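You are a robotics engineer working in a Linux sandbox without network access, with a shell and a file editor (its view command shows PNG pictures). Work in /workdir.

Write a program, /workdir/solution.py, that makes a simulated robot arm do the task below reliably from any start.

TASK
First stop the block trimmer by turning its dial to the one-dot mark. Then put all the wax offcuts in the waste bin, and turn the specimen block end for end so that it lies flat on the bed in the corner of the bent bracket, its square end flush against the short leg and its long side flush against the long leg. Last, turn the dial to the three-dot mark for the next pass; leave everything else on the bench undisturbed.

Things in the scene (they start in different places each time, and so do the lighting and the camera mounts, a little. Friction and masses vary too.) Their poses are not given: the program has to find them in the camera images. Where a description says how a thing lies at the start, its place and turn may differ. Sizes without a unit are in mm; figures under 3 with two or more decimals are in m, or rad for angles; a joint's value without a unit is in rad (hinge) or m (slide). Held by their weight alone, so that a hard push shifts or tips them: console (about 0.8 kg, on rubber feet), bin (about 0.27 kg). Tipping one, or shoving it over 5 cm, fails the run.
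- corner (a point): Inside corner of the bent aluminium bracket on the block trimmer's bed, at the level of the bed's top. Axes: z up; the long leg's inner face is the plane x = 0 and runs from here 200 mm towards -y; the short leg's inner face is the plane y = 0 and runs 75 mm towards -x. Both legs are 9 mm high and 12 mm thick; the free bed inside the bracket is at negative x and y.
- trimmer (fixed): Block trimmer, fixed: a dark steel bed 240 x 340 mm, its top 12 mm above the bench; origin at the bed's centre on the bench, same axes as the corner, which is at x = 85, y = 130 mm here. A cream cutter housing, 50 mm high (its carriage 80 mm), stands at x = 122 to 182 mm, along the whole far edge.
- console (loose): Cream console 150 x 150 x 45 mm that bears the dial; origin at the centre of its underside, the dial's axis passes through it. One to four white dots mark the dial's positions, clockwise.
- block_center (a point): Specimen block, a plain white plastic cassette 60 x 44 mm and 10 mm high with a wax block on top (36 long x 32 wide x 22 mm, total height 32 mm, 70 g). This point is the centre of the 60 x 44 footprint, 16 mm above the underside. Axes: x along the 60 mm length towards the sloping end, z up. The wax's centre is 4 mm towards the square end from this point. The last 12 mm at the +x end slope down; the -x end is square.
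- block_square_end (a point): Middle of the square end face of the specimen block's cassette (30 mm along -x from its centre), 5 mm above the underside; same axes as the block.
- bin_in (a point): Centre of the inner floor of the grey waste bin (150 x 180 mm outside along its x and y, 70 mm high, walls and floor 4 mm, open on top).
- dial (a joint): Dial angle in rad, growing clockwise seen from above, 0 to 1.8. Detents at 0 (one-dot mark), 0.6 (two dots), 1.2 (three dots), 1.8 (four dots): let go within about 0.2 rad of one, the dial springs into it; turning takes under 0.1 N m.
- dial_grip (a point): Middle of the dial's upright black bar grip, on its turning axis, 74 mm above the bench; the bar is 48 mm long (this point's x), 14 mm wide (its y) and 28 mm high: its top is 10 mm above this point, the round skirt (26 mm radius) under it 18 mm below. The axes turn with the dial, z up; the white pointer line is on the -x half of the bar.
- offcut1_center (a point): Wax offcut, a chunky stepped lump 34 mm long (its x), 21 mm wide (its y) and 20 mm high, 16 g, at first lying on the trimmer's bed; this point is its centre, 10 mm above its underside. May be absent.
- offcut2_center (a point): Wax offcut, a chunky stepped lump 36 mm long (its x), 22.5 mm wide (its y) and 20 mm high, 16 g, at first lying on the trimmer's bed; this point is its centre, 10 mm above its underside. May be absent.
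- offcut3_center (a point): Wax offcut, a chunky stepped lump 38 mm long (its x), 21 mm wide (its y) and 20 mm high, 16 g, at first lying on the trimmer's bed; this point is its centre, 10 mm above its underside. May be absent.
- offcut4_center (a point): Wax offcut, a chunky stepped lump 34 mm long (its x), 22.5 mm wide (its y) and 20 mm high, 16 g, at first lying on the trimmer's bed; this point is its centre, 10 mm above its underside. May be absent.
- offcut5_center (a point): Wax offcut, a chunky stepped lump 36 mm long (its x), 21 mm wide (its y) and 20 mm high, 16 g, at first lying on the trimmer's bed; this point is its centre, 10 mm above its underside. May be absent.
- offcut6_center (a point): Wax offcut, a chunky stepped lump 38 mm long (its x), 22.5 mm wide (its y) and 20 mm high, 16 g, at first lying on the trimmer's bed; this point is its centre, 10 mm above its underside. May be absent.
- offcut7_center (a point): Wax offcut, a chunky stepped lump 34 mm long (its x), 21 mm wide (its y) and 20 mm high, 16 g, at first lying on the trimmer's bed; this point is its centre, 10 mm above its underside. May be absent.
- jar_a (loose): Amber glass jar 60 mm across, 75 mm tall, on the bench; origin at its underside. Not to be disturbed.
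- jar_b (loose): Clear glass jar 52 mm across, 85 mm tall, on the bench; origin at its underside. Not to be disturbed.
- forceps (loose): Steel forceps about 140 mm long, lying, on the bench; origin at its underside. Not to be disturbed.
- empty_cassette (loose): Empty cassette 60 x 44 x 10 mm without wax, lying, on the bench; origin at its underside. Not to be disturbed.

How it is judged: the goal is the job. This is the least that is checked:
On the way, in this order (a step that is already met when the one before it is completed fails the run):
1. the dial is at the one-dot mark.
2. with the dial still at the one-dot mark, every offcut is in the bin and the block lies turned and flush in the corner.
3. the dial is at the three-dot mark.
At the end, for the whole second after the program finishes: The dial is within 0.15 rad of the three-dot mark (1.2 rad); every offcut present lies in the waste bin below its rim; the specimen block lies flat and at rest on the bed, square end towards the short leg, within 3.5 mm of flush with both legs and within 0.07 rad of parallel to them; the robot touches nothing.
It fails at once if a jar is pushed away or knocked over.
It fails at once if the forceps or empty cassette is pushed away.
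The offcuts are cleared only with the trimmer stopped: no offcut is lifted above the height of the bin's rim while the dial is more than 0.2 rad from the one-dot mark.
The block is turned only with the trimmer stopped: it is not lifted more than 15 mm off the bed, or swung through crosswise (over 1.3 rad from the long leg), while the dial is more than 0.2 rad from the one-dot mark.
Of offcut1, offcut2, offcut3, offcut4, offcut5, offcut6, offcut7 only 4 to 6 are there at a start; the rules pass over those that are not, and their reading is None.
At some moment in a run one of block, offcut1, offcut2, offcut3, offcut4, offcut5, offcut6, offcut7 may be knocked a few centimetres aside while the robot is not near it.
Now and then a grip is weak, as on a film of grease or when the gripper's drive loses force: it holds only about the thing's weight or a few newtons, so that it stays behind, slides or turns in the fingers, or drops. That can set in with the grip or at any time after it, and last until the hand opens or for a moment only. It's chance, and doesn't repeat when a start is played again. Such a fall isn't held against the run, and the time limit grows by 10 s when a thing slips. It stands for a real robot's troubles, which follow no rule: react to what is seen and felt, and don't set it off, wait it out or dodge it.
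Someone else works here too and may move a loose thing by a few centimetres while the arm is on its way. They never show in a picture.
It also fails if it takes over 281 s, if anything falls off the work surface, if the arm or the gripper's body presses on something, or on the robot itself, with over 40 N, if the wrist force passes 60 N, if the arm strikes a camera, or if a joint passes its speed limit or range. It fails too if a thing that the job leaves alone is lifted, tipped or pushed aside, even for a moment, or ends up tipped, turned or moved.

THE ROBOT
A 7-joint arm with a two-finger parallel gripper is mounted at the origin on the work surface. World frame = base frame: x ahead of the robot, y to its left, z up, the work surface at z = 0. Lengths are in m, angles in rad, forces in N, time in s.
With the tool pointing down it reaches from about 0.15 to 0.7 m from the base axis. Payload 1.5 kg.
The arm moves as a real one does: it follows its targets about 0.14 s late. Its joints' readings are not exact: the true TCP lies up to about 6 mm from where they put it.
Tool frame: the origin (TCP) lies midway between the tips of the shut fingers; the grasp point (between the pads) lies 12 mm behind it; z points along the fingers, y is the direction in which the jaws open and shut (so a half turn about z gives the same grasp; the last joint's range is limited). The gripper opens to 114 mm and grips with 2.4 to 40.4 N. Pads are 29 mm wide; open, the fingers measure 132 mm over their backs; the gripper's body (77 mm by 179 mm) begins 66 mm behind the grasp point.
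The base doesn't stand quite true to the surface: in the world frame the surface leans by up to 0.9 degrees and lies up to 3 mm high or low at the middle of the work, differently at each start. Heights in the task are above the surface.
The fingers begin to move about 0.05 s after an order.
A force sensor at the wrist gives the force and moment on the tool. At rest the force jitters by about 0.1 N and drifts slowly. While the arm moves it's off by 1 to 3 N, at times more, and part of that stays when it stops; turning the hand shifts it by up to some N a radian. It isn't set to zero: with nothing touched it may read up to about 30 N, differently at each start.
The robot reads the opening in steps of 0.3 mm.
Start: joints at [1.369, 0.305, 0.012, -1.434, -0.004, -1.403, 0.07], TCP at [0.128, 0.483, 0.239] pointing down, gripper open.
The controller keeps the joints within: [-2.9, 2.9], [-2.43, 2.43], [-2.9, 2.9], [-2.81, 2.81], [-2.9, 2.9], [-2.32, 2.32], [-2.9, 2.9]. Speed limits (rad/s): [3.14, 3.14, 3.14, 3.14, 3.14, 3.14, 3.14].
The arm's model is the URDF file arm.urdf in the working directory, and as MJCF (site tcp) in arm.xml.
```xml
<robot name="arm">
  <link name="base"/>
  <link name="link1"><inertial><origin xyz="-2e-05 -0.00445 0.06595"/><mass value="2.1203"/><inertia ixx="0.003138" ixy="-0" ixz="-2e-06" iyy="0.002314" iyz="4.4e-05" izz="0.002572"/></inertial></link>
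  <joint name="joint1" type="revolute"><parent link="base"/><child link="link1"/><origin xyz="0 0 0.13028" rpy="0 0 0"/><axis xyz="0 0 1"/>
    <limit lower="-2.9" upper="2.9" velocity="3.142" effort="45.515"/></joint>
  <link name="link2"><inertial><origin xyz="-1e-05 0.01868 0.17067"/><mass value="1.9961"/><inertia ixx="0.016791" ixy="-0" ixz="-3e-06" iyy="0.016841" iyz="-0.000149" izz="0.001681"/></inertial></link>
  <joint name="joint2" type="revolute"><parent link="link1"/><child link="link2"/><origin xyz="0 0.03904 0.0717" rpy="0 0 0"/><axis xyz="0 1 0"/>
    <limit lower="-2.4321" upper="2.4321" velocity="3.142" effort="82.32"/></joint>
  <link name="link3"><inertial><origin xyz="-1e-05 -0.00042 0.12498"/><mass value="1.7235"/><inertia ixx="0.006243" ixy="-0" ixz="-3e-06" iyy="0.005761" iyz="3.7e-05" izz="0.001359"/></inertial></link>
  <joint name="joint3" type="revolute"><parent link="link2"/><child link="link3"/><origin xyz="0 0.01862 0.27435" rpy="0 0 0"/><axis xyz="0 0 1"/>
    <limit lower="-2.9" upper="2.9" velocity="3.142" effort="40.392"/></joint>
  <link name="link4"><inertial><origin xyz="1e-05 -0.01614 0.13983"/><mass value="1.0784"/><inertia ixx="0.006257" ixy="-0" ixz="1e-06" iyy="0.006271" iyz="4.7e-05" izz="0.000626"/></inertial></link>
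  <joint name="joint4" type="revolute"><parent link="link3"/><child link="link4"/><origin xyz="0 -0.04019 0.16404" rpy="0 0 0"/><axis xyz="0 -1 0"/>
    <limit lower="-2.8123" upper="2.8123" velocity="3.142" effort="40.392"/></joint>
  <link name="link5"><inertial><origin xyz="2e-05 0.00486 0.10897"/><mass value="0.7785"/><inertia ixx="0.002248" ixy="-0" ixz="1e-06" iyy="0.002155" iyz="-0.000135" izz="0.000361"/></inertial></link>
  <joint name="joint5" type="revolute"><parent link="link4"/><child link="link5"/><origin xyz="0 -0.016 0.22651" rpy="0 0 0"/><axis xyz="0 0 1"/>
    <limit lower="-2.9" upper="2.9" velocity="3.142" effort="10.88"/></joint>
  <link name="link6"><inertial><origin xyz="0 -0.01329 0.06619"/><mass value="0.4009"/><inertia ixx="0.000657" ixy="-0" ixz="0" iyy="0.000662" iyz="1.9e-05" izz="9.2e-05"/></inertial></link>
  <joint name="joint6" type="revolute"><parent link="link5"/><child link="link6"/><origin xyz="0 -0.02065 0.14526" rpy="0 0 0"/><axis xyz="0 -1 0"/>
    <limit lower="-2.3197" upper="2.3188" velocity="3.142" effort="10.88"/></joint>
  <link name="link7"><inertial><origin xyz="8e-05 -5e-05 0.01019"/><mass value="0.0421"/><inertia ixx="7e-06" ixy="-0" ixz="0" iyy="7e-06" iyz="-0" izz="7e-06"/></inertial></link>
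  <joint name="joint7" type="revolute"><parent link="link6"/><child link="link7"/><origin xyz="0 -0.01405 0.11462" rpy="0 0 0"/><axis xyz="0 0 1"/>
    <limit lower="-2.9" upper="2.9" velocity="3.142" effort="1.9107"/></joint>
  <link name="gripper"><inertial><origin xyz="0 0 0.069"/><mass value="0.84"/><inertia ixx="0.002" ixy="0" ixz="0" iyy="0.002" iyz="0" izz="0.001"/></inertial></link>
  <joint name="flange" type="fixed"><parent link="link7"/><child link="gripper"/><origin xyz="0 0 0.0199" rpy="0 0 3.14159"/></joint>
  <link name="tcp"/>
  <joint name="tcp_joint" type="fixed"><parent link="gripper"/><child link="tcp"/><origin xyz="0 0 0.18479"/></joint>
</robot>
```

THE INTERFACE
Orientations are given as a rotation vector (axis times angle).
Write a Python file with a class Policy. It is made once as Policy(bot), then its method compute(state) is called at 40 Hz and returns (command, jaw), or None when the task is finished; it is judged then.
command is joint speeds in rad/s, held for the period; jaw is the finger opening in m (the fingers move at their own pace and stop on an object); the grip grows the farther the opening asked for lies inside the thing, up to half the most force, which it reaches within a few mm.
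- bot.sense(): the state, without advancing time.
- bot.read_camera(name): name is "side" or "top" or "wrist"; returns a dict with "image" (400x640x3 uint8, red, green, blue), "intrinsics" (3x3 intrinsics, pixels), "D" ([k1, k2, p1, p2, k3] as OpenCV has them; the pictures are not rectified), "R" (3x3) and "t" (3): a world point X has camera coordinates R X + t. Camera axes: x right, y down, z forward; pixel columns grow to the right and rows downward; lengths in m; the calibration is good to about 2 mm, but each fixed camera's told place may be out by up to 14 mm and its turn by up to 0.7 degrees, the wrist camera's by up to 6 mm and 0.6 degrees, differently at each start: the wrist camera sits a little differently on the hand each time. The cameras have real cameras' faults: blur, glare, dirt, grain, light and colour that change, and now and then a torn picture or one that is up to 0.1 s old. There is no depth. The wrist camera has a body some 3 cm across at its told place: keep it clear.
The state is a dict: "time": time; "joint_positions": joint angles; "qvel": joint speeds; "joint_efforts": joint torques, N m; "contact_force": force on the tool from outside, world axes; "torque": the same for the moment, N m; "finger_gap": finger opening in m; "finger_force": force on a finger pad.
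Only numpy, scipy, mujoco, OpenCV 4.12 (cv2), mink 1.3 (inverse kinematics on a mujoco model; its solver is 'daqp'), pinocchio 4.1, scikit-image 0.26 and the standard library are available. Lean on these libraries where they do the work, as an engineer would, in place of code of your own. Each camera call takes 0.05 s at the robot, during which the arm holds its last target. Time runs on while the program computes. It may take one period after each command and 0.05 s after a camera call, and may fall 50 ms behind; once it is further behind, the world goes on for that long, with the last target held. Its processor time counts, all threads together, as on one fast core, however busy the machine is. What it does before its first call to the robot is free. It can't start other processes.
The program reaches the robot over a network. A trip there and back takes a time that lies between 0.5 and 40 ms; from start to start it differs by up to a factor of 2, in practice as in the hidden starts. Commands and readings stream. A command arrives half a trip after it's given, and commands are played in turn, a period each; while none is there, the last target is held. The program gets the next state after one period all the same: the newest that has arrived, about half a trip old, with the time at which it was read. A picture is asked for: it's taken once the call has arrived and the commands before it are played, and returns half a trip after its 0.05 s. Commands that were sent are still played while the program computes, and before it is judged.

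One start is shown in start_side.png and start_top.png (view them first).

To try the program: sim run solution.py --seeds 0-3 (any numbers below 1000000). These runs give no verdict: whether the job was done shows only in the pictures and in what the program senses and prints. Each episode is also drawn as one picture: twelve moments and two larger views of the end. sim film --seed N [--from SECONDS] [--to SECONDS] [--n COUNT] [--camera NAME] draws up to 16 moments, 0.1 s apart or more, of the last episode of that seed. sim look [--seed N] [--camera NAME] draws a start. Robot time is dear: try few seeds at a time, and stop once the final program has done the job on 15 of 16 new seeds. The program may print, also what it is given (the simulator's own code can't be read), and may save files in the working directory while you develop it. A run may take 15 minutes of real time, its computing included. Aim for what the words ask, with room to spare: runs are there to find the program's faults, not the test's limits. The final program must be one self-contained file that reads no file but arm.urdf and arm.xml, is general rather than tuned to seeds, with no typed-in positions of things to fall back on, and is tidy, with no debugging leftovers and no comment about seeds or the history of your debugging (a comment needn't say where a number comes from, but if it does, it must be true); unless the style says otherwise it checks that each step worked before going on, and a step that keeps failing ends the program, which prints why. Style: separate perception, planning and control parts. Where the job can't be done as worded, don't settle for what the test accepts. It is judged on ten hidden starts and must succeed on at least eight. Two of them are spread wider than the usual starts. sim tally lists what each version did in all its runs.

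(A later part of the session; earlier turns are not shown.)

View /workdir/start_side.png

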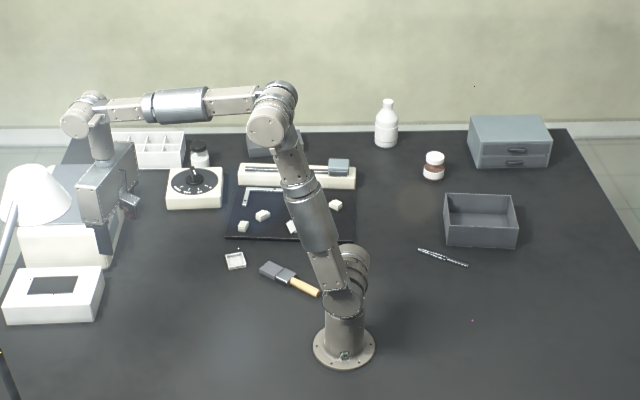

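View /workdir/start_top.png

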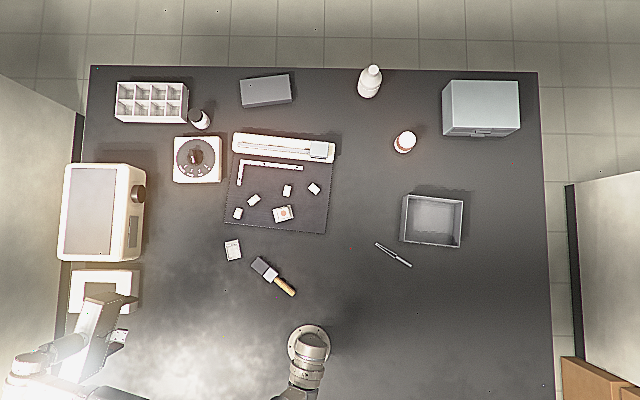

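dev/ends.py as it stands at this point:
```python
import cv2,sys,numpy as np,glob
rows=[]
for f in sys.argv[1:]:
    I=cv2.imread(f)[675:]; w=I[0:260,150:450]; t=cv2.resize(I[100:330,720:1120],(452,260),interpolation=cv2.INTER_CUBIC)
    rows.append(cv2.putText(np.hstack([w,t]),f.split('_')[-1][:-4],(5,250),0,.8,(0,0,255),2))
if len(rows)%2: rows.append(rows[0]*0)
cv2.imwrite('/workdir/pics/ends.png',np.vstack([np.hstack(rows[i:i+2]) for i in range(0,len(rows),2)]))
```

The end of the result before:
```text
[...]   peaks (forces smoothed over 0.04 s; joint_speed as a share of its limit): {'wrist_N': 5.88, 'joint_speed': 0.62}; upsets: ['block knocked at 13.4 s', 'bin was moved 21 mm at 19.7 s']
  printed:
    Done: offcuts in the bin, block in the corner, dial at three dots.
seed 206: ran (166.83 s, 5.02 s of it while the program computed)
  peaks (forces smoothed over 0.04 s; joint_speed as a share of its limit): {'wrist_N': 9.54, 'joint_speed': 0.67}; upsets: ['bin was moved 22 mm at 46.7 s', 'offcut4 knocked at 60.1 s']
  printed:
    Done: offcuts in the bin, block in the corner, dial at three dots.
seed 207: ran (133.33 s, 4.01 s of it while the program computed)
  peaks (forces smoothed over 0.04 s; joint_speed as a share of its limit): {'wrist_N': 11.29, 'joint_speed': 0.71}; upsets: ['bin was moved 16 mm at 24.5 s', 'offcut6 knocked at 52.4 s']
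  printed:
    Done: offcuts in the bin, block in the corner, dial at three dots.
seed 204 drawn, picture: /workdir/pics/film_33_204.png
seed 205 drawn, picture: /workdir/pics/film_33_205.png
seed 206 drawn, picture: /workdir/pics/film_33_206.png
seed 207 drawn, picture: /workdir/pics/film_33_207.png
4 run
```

```bash
cd /workdir; cat > dev/ends.py <<'E'
import cv2,sys,numpy as np
rows=[]
for f in sys.argv[1:]:
    I=cv2.imread(f)[675:]; w=cv2.resize(I[0:230,190:400],(290,318)); t=cv2.resize(I[120:350,720:1130],(660,370),interpolation=cv2.INTER_CUBIC)
    w=cv2.copyMakeBorder(w,0,52,0,0,0)
    rows.append(cv2.putText(np.hstack([w,t]),f.split('_')[-1][:-4],(5,355),0,.8,(0,0,255),2))
if len(rows)%2: rows.append(rows[0]*0)
cv2.imwrite('/workdir/pics/ends.png',np.vstack([np.hstack(rows[i:i+2]) for i in range(0,len(rows),2)]))
E
python dev/ends.py pics/film_29_*.png pics/film_33_*.png
```

View /workdir/pics/ends.png

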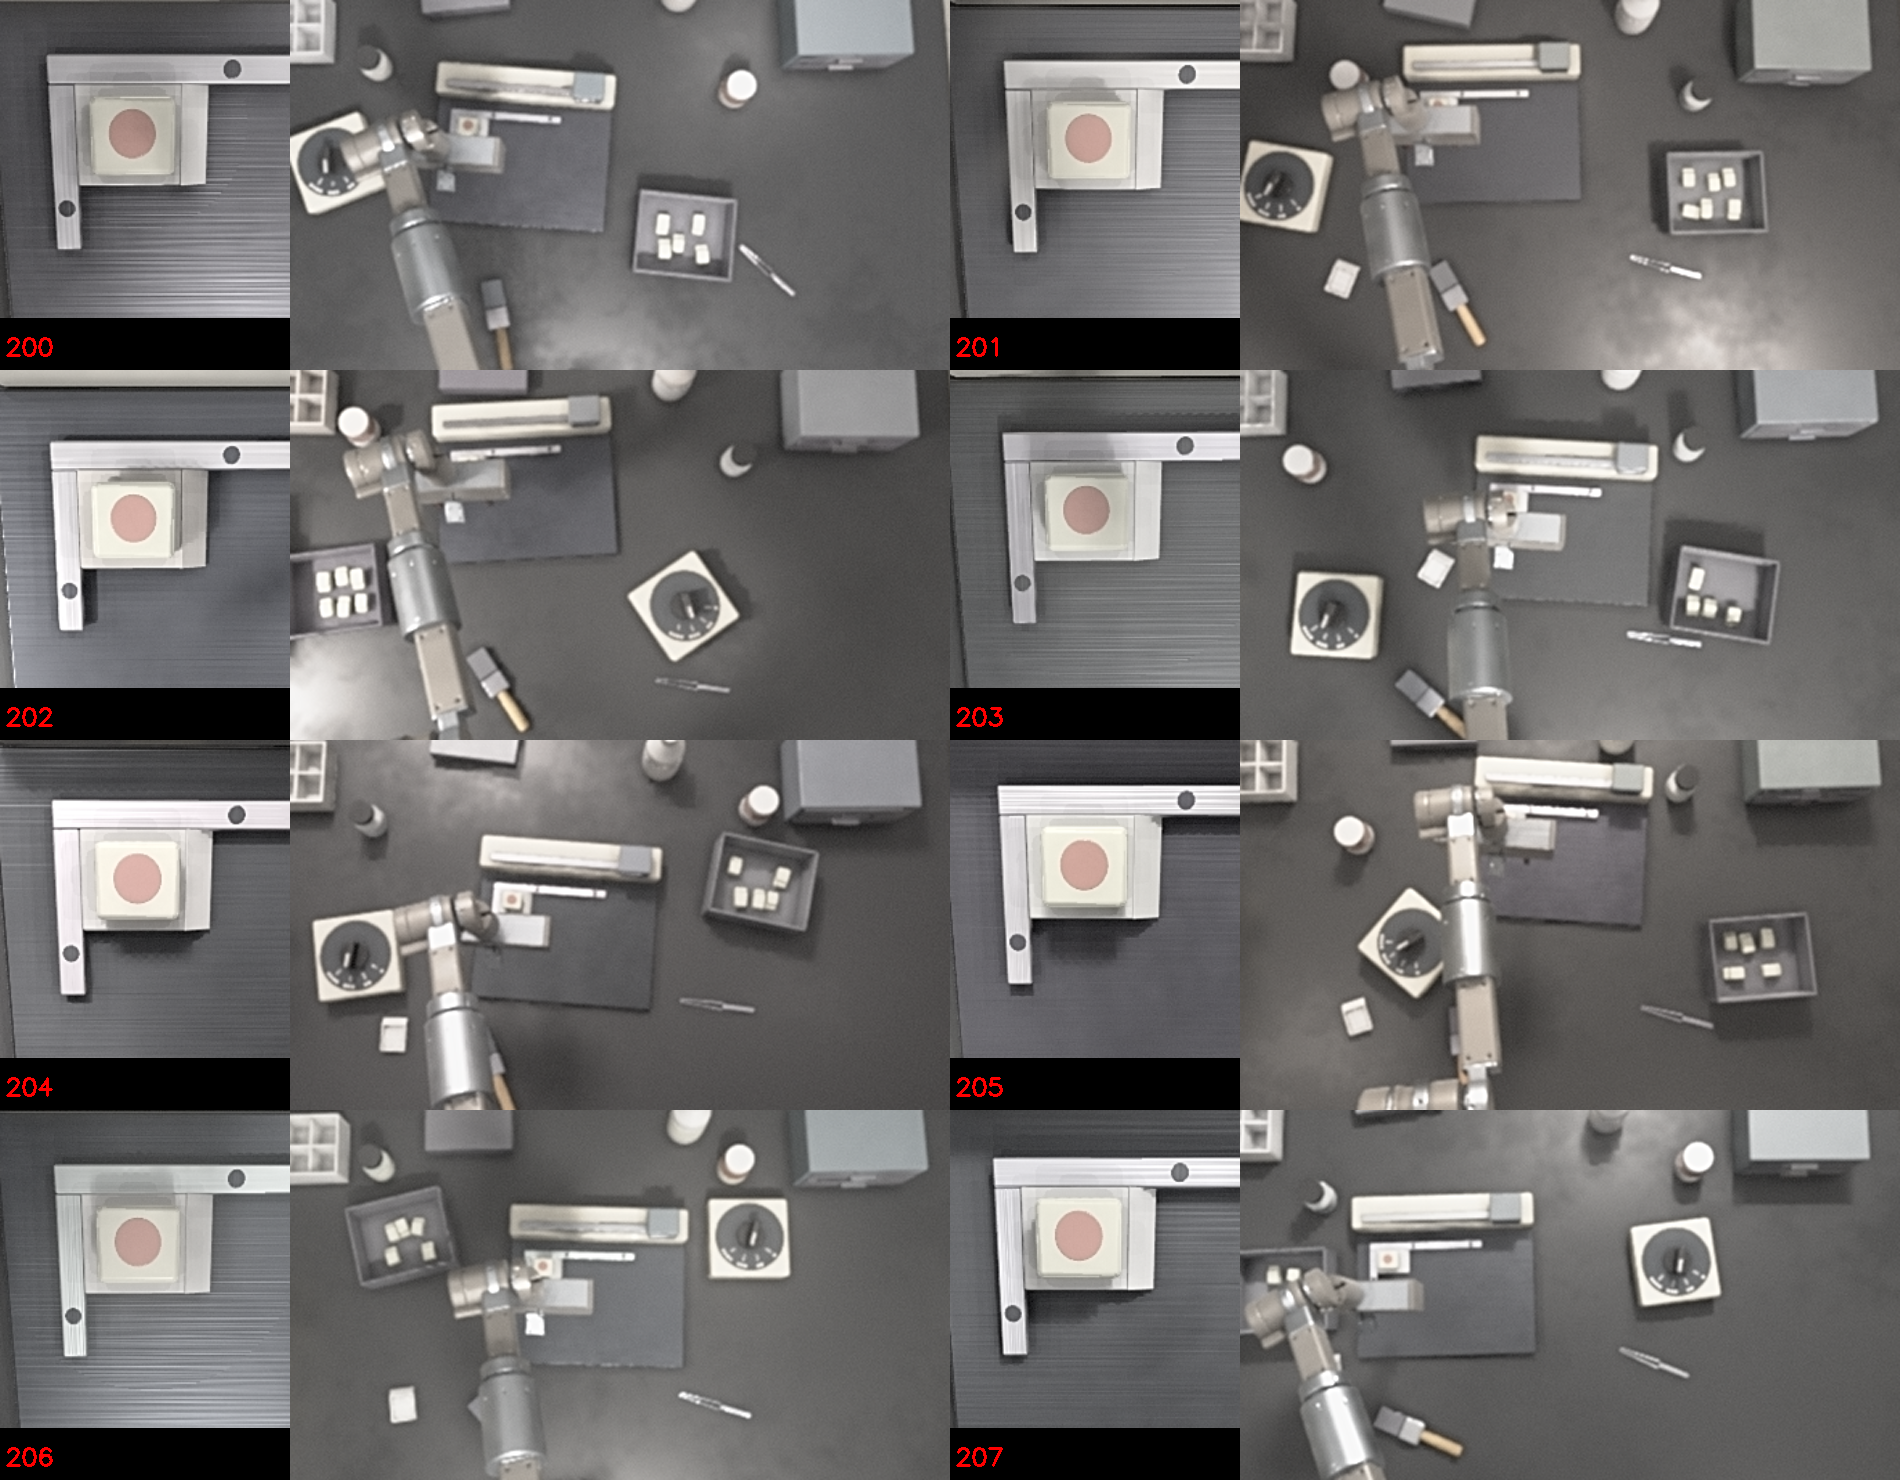

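```bash
cd /workdir; sim run solution.py --seeds 208-211 && sim run solution.py --seeds 212-215; python dev/ends.py $(ls pics/film_*_20[89].png pics/film_*_21[0-5].png)
```

View /workdir/pics/ends.png

```text
seed 208: ran (171.87 s, 4.5 s of it while the program computed)
  peaks (forces smoothed over 0.04 s; joint_speed as a share of its limit): {'wrist_N': 4.96, 'joint_speed': 0.71}; upsets: ['block knocked at 31.3 s']
  printed:
    An offcut slipped from the fingers.
    Done: offcuts in the bin, block in the corner, dial at three dots.
seed 209: ran (166.96 s, 4.19 s of it while the program computed)
  peaks (forces smoothed over 0.04 s; joint_speed as a share of its limit): {'wrist_N': 13.48, 'joint_speed': 0.73}
  printed:
    An offcut slipped from the fingers.
    Done: offcuts in the bin, block in the corner, dial at three dots.
seed 210: ran (156.67 s, 4.36 s of it while the program computed)
  peaks (forces smoothed over 0.04 s; joint_speed as a share of its limit): {'wrist_N': 6.26, 'joint_speed': 0.65}; upsets: ['bin was moved 23 mm at 22.6 s', 'offcut2 knocked at 44.7 s']
  printed:
    Done: offcuts in the bin, block in the corner, dial at three dots.
seed 211: ran (150.91 s, 4.15 s of it while the program computed)
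  peaks (forces smoothed over 0.04 s; joint_speed as a share of its limit): {'wrist_N': 6.77, 'joint_speed': 0.72}; upsets: ['bin was moved 22 mm at 21.1 s', 'offcut7 knocked at 28.1 s']
  printed:
    Done: offcuts in the bin, block in the corner, dial at three dots.
seed 208 drawn, picture: /workdir/pics/film_37_208.png
seed 209 drawn, picture: /workdir/pics/film_37_209.png
seed 210 drawn, picture: /workdir/pics/film_37_210.png
seed 211 drawn, picture: /workdir/pics/film_37_211.png
4 run
seed 212: ran (158.24 s, 3.86 s of it while the program computed)
  peaks (forces smoothed over 0.04 s; joint_speed as a share of its limit): {'wrist_N': 5.56, 'joint_speed': 0.6}
  printed:
    Done: offcuts in the bin, block in the corner, dial at three dots.
seed 213: ran (126.57 s, 2.98 s of it while the program computed)
  peaks (forces smoothed over 0.04 s; joint_speed as a share of its limit): {'wrist_N': 13.37, 'joint_speed': 0.72}
  printed:
    Done: offcuts in the bin, block in the corner, dial at three dots.
seed 214: ran (194.89 s, 4.66 s of it while the program computed)
  peaks (forces smoothed over 0.04 s; joint_speed as a share of its limit): {'wrist_N': 5.83, 'joint_speed': 0.72}; upsets: ['offcut7 knocked at 21.9 s', 'bin was moved 24 mm at 22.7 s']
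  printed:
    Done: offcuts in the bin, block in the corner, dial at three dots.
seed 215: ran (143.07 s, 3.48 s of it while the program computed)
  peaks (forces smoothed over 0.04 s; joint_speed as a share of its limit): {'wrist_N': 5.87, 'joint_speed': 0.71}; upsets: ['bin was moved 25 mm at 22.5 s', 'block knocked at 55.4 s']
  printed:
    Done: offcuts in the bin, block in the corner, dial at three dots.
seed 212 drawn, picture: /workdir/pics/film_41_212.png
seed 213 drawn, picture: /workdir/pics/film_41_213.png
seed 214 drawn, picture: /workdir/pics/film_41_214.png
seed 215 drawn, picture: /workdir/pics/film_41_215.png
4 run
```

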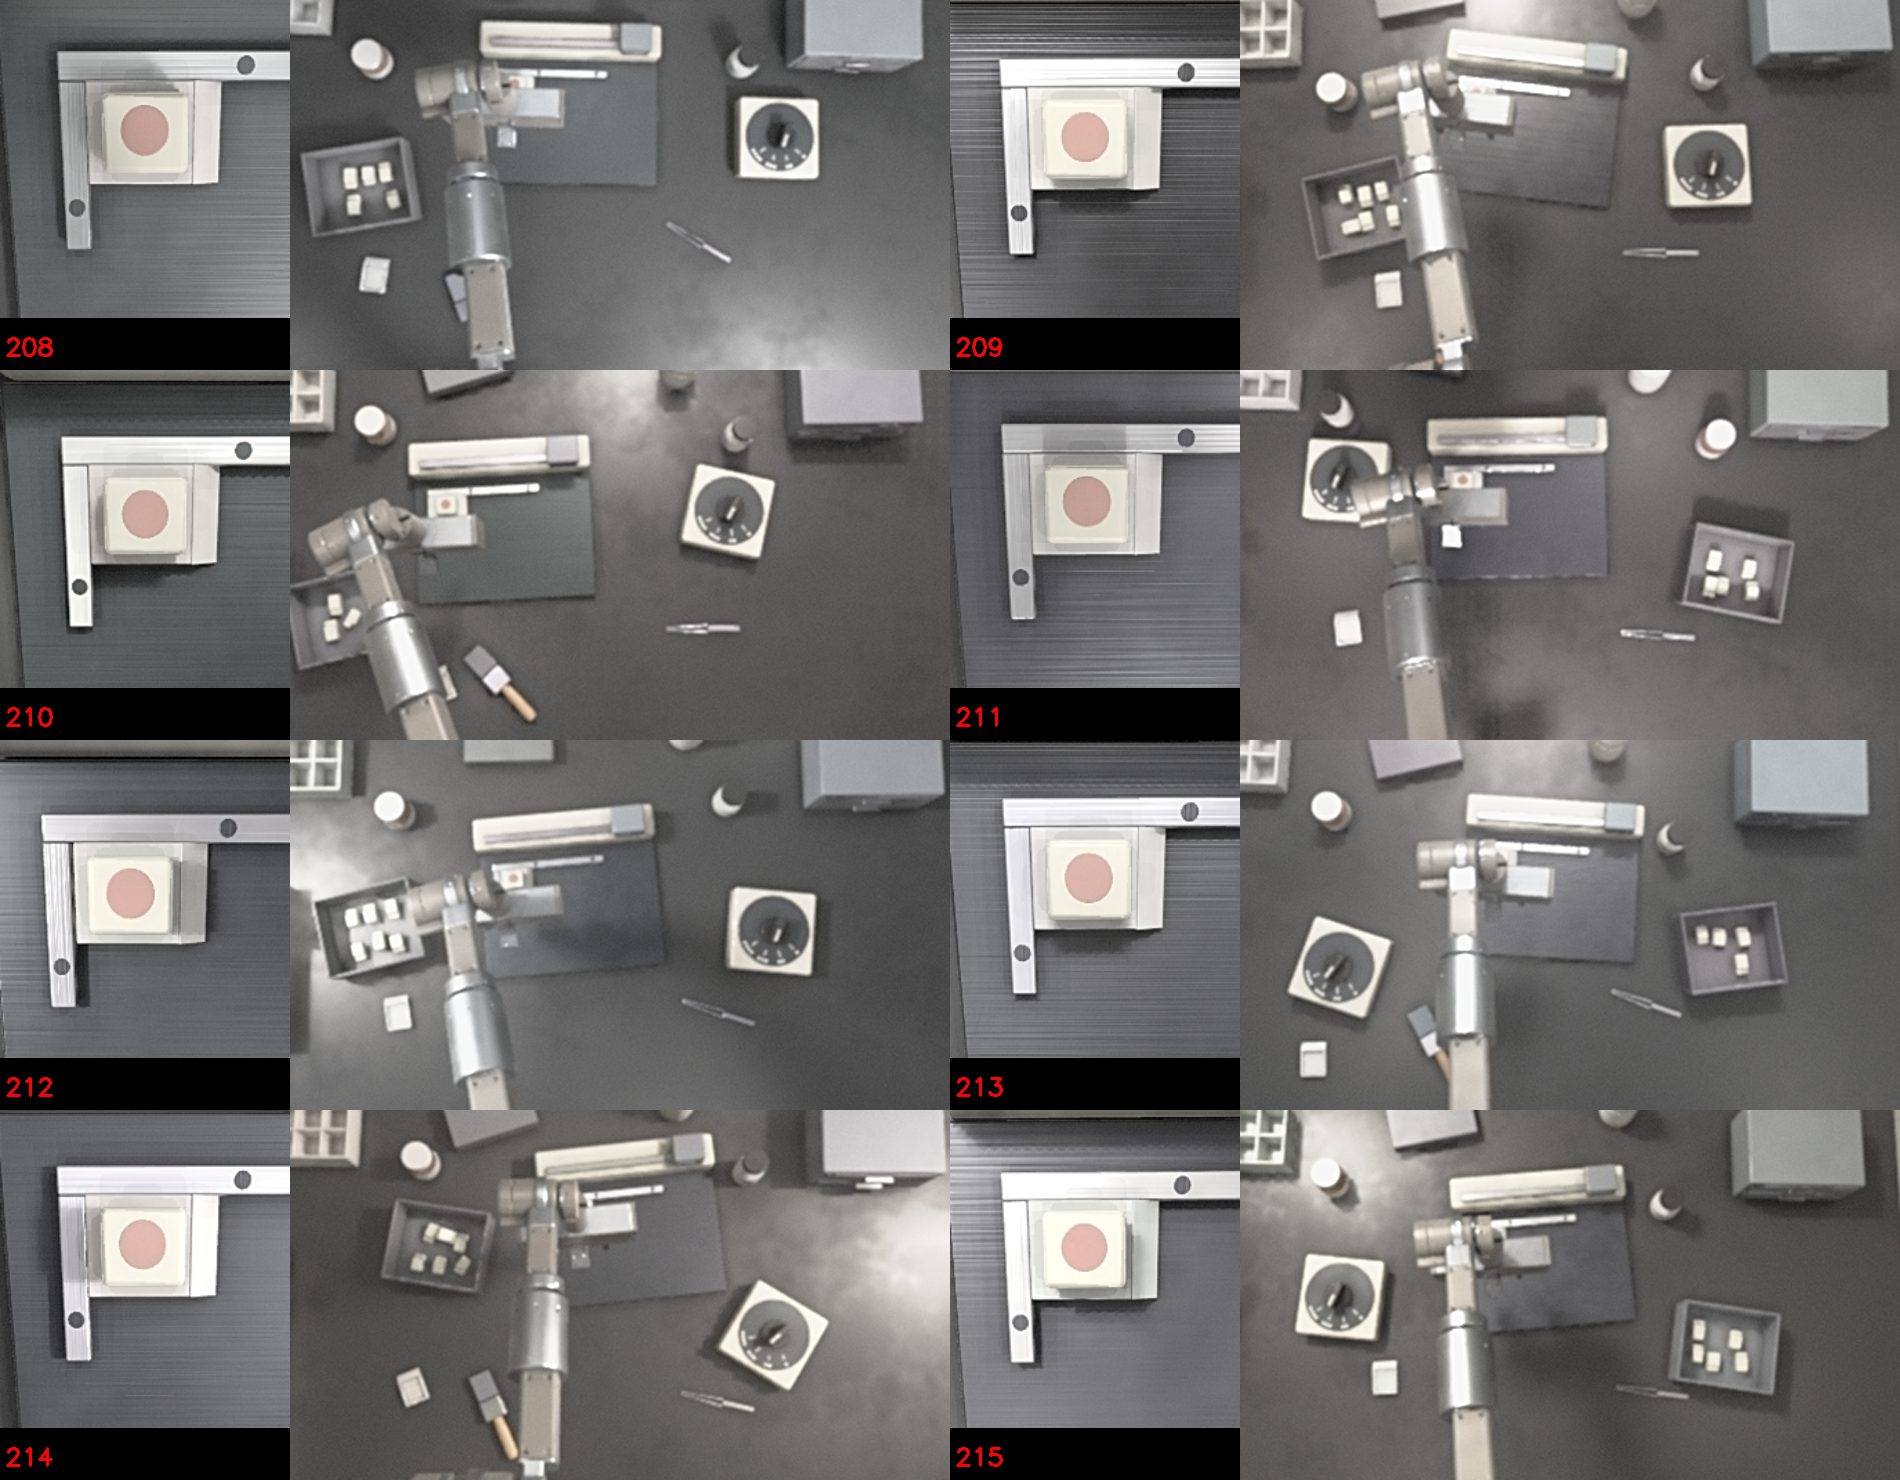

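```bash
cd /workdir; for s in $(seq 200 215); do p=$(sim look --seed $s --camera top | cut -d' ' -f2); mv $p tops/$s.png; done
python - <<'E'
import cv2,numpy as np,subprocess,glob
ims=[cv2.putText(cv2.resize(cv2.imread(f'tops/{s}.png')[110:300,160:470],(465,285),interpolation=cv2.INTER_CUBIC),str(s),(5,280),0,.7,(0,0,255),2) for s in range(200,216)]
cv2.imwrite('pics/starts.png',np.vstack([np.hstack(ims[i:i+4]) for i in range(0,16,4)]))
E
sim film --seed 207 --from 122 --to 131 --n 4 --camera top; sim film --seed 210 --from 144 --to 154 --n 4 --camera top; sim film --seed 214 --from 120 --to 194 --n 16 --camera wrist; sim tally | tail -8
```

View /workdir/pics/starts.png

```text
picture: /workdir/pics/part_0_207.png
picture: /workdir/pics/part_1_210.png
picture: /workdir/pics/part_2_214.png
version 3, dev/logged.py: 2 runs, on seeds 1,9; peak wrist force 12 N, highest fall 24 mm, largest shift of a thing to be left alone 0 mm
version 4, dev/logged.py: 3 runs, on seeds 2,8-9; peak wrist force 15 N, highest fall 24 mm, largest shift of a thing to be left alone 0 mm
version 5, dev/logged.py: 4 runs, on seeds 24,34,37-38; peak wrist force 12 N, highest fall 18 mm, largest shift of a thing to be left alone 0 mm
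version 6, dev/injected.py: 4 runs, on seeds 24,86-87,98; peak wrist force 14 N, highest fall 101 mm, largest shift of a thing to be left alone 0 mm
version 7, dev/injected.py: 4 runs, on seeds 87,100-102; peak wrist force 13 N, highest fall 116 mm, largest shift of a thing to be left alone 0 mm
version 8, dev/injected.py: 2 runs, on seeds 34,38; peak wrist force 12 N, highest fall 14 mm, largest shift of a thing to be left alone 0 mm
version 9, dev/injected.py: 2 runs, on seeds 34,38; peak wrist force 11 N, highest fall 16 mm, largest shift of a thing to be left alone 0 mm
version 10, solution.py as it stands: 16 runs, on seeds 200-215; peak wrist force 14 N, highest fall 18 mm, largest shift of a thing to be left alone 0 mm
```

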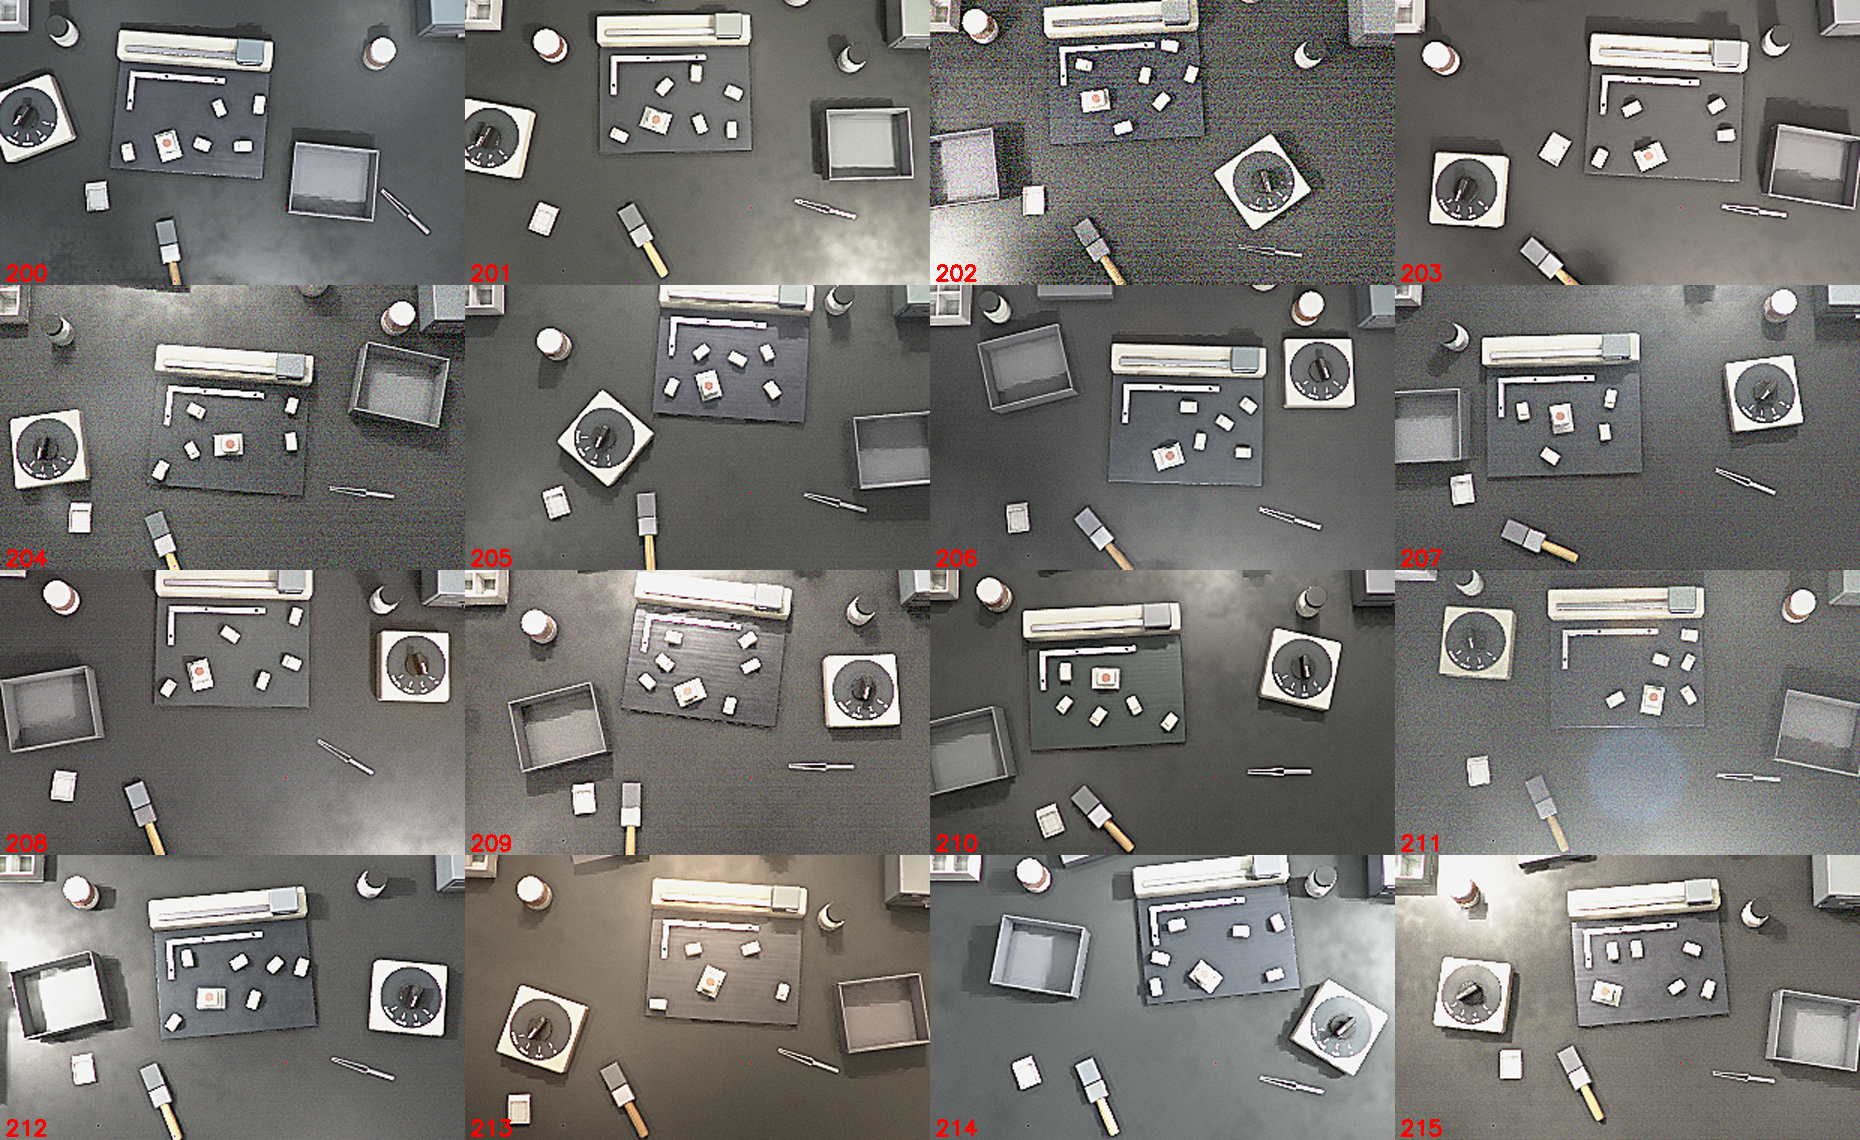

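View /workdir/pics/part_0_207.png

View /workdir/pics/part_1_210.png

View /workdir/pics/part_2_214.png

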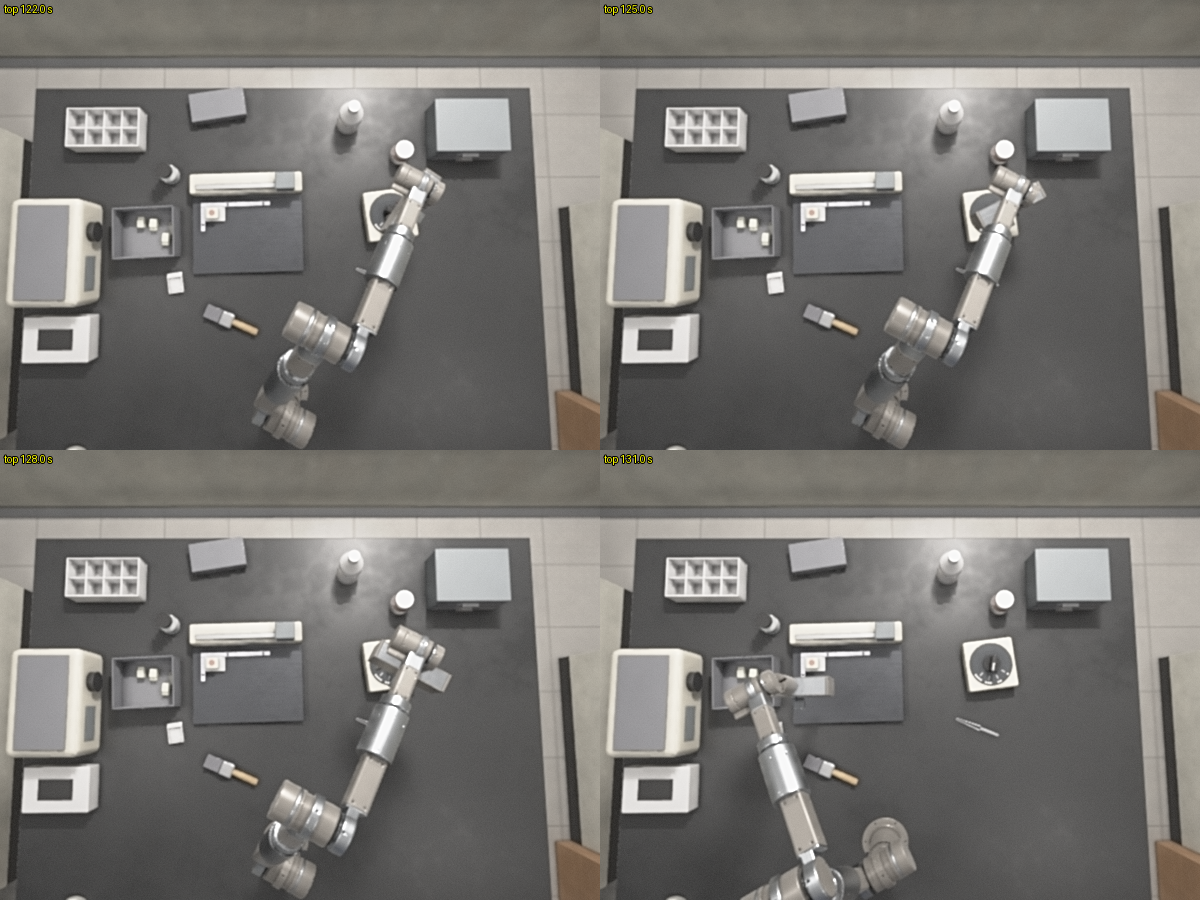

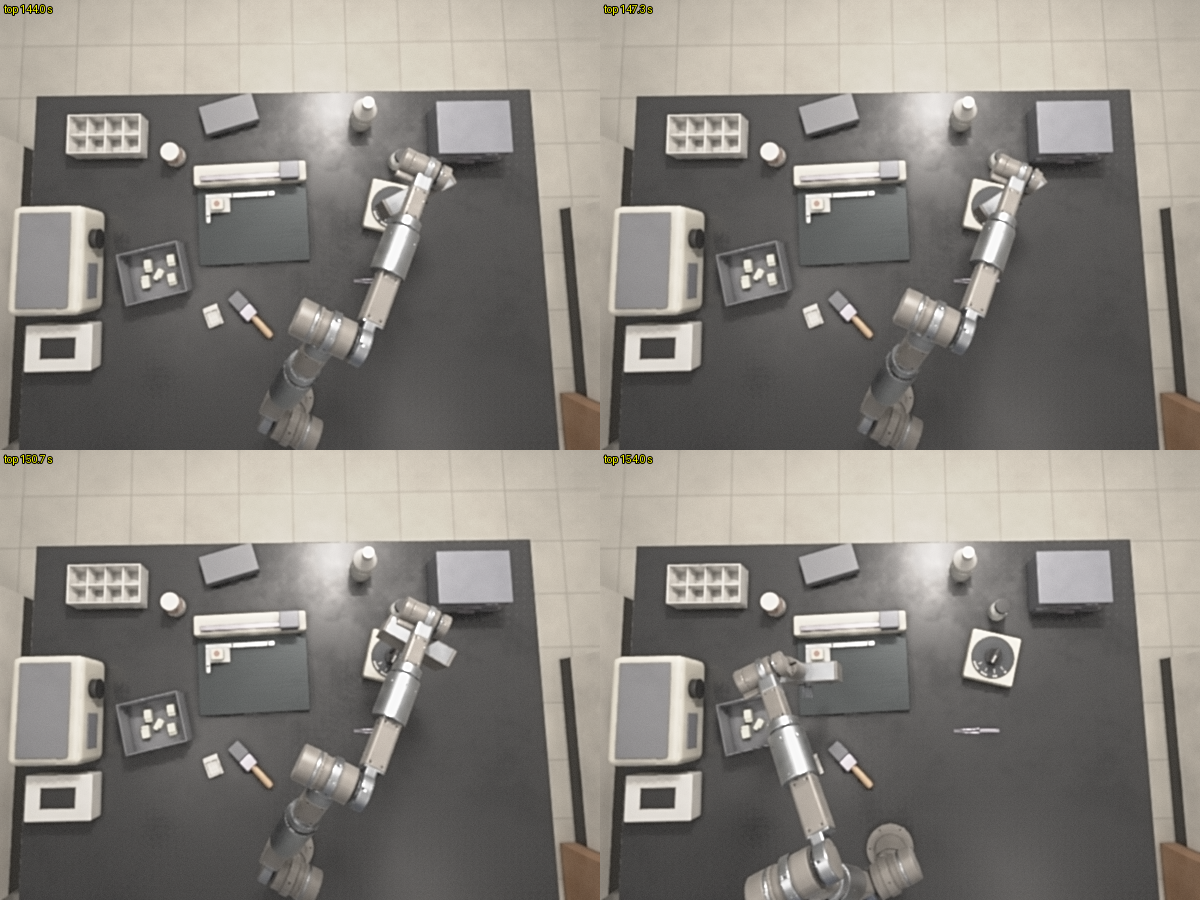

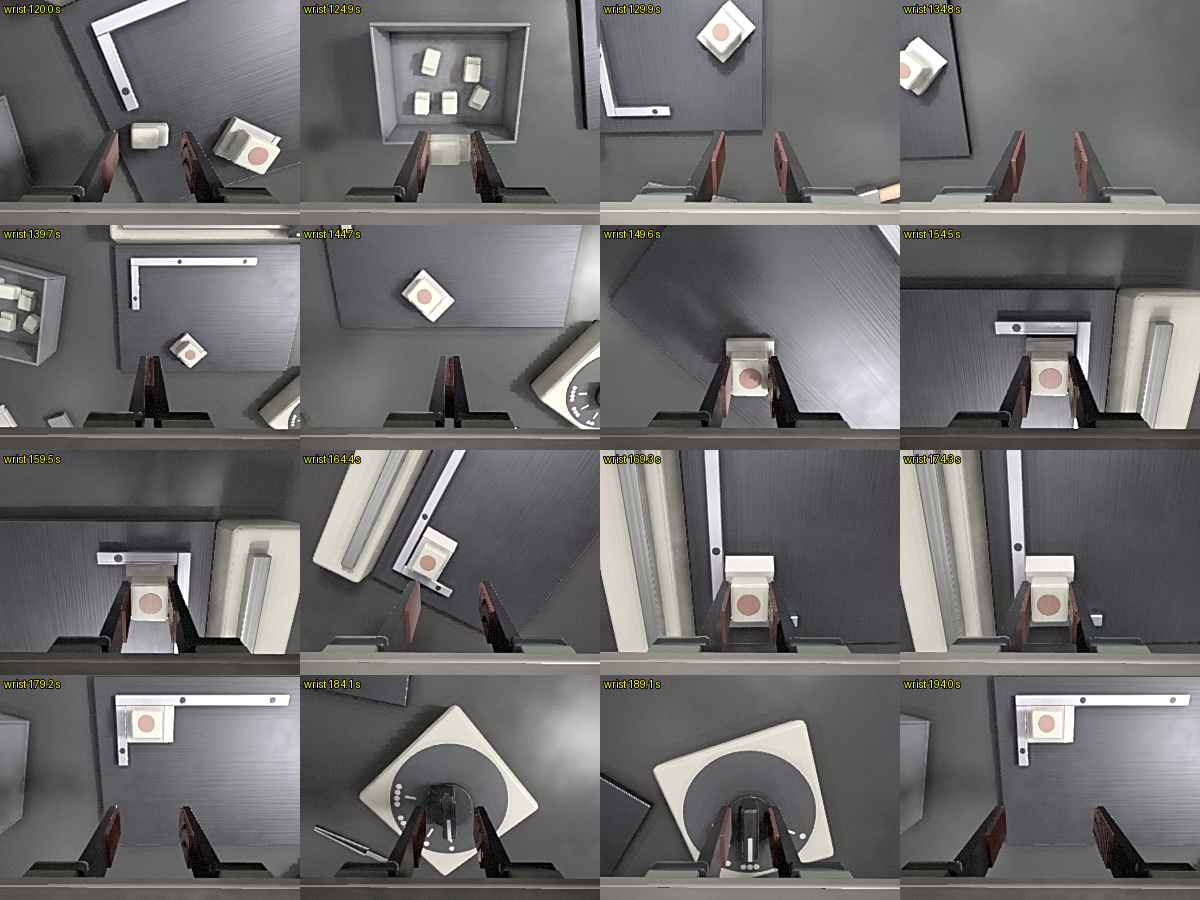

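```bash
cd /workdir; sim film --seed 207 --from 44 --to 104 --n 16 --camera wrist; sim film --seed 207 --from 116 --to 133 --n 4 --camera wrist
```

View /workdir/pics/part_3_207.png

View /workdir/pics/part_4_207.png

```text
picture: /workdir/pics/part_3_207.png
picture: /workdir/pics/part_4_207.png
```

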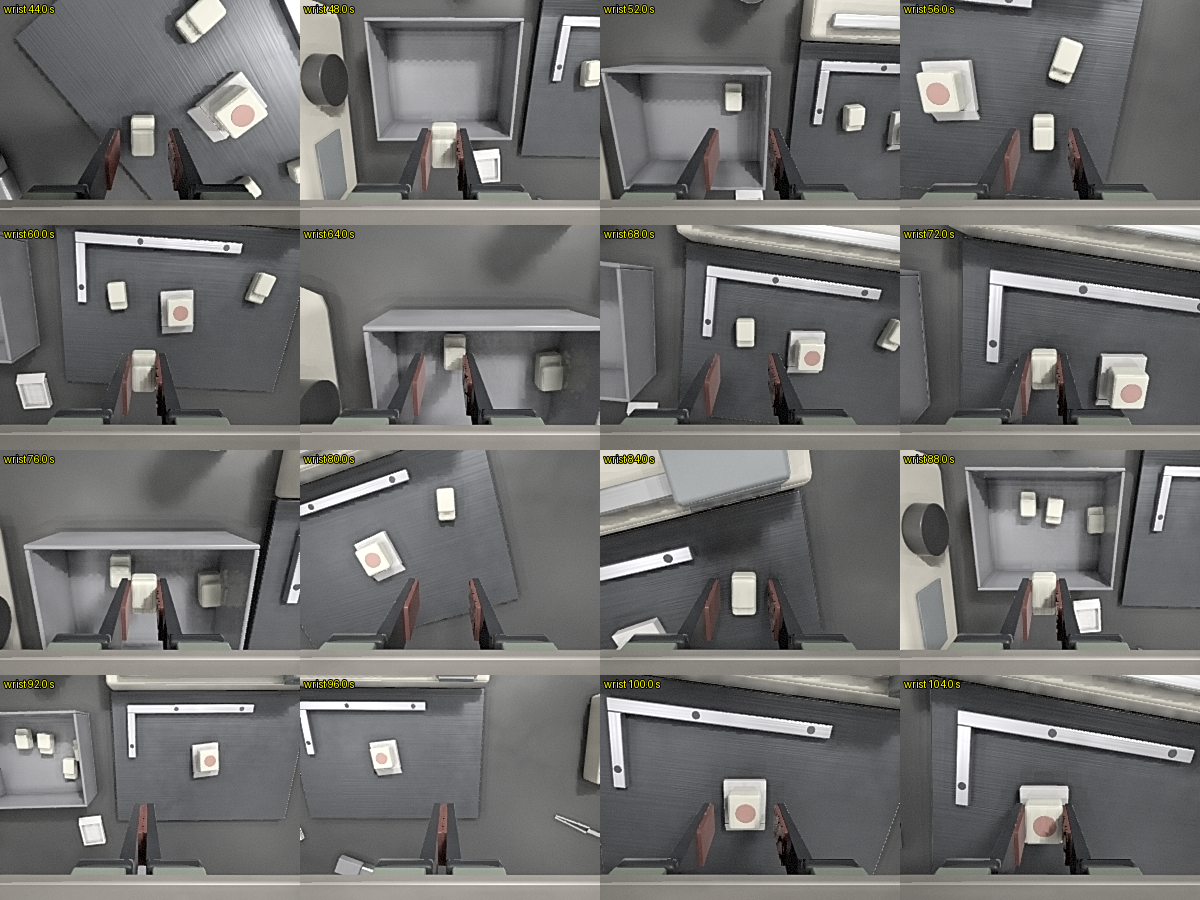

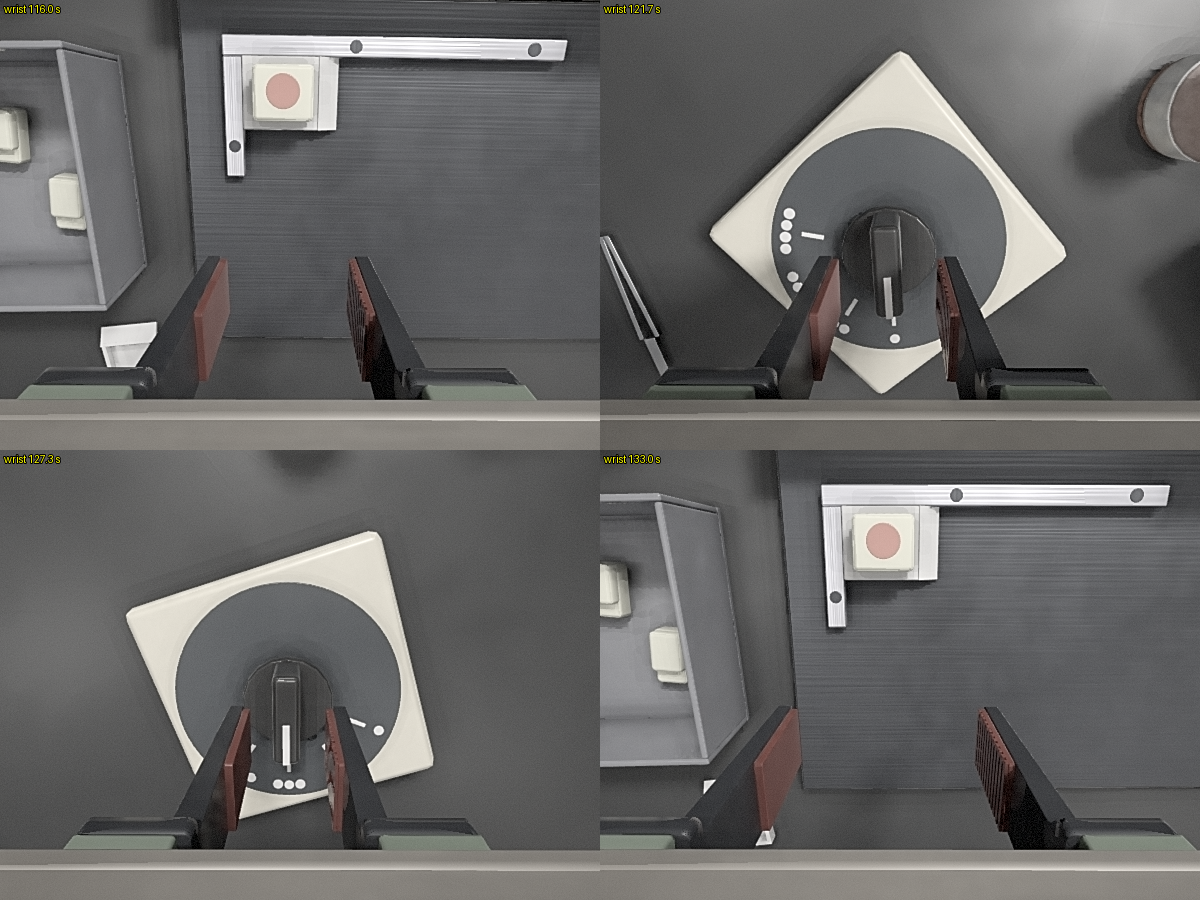

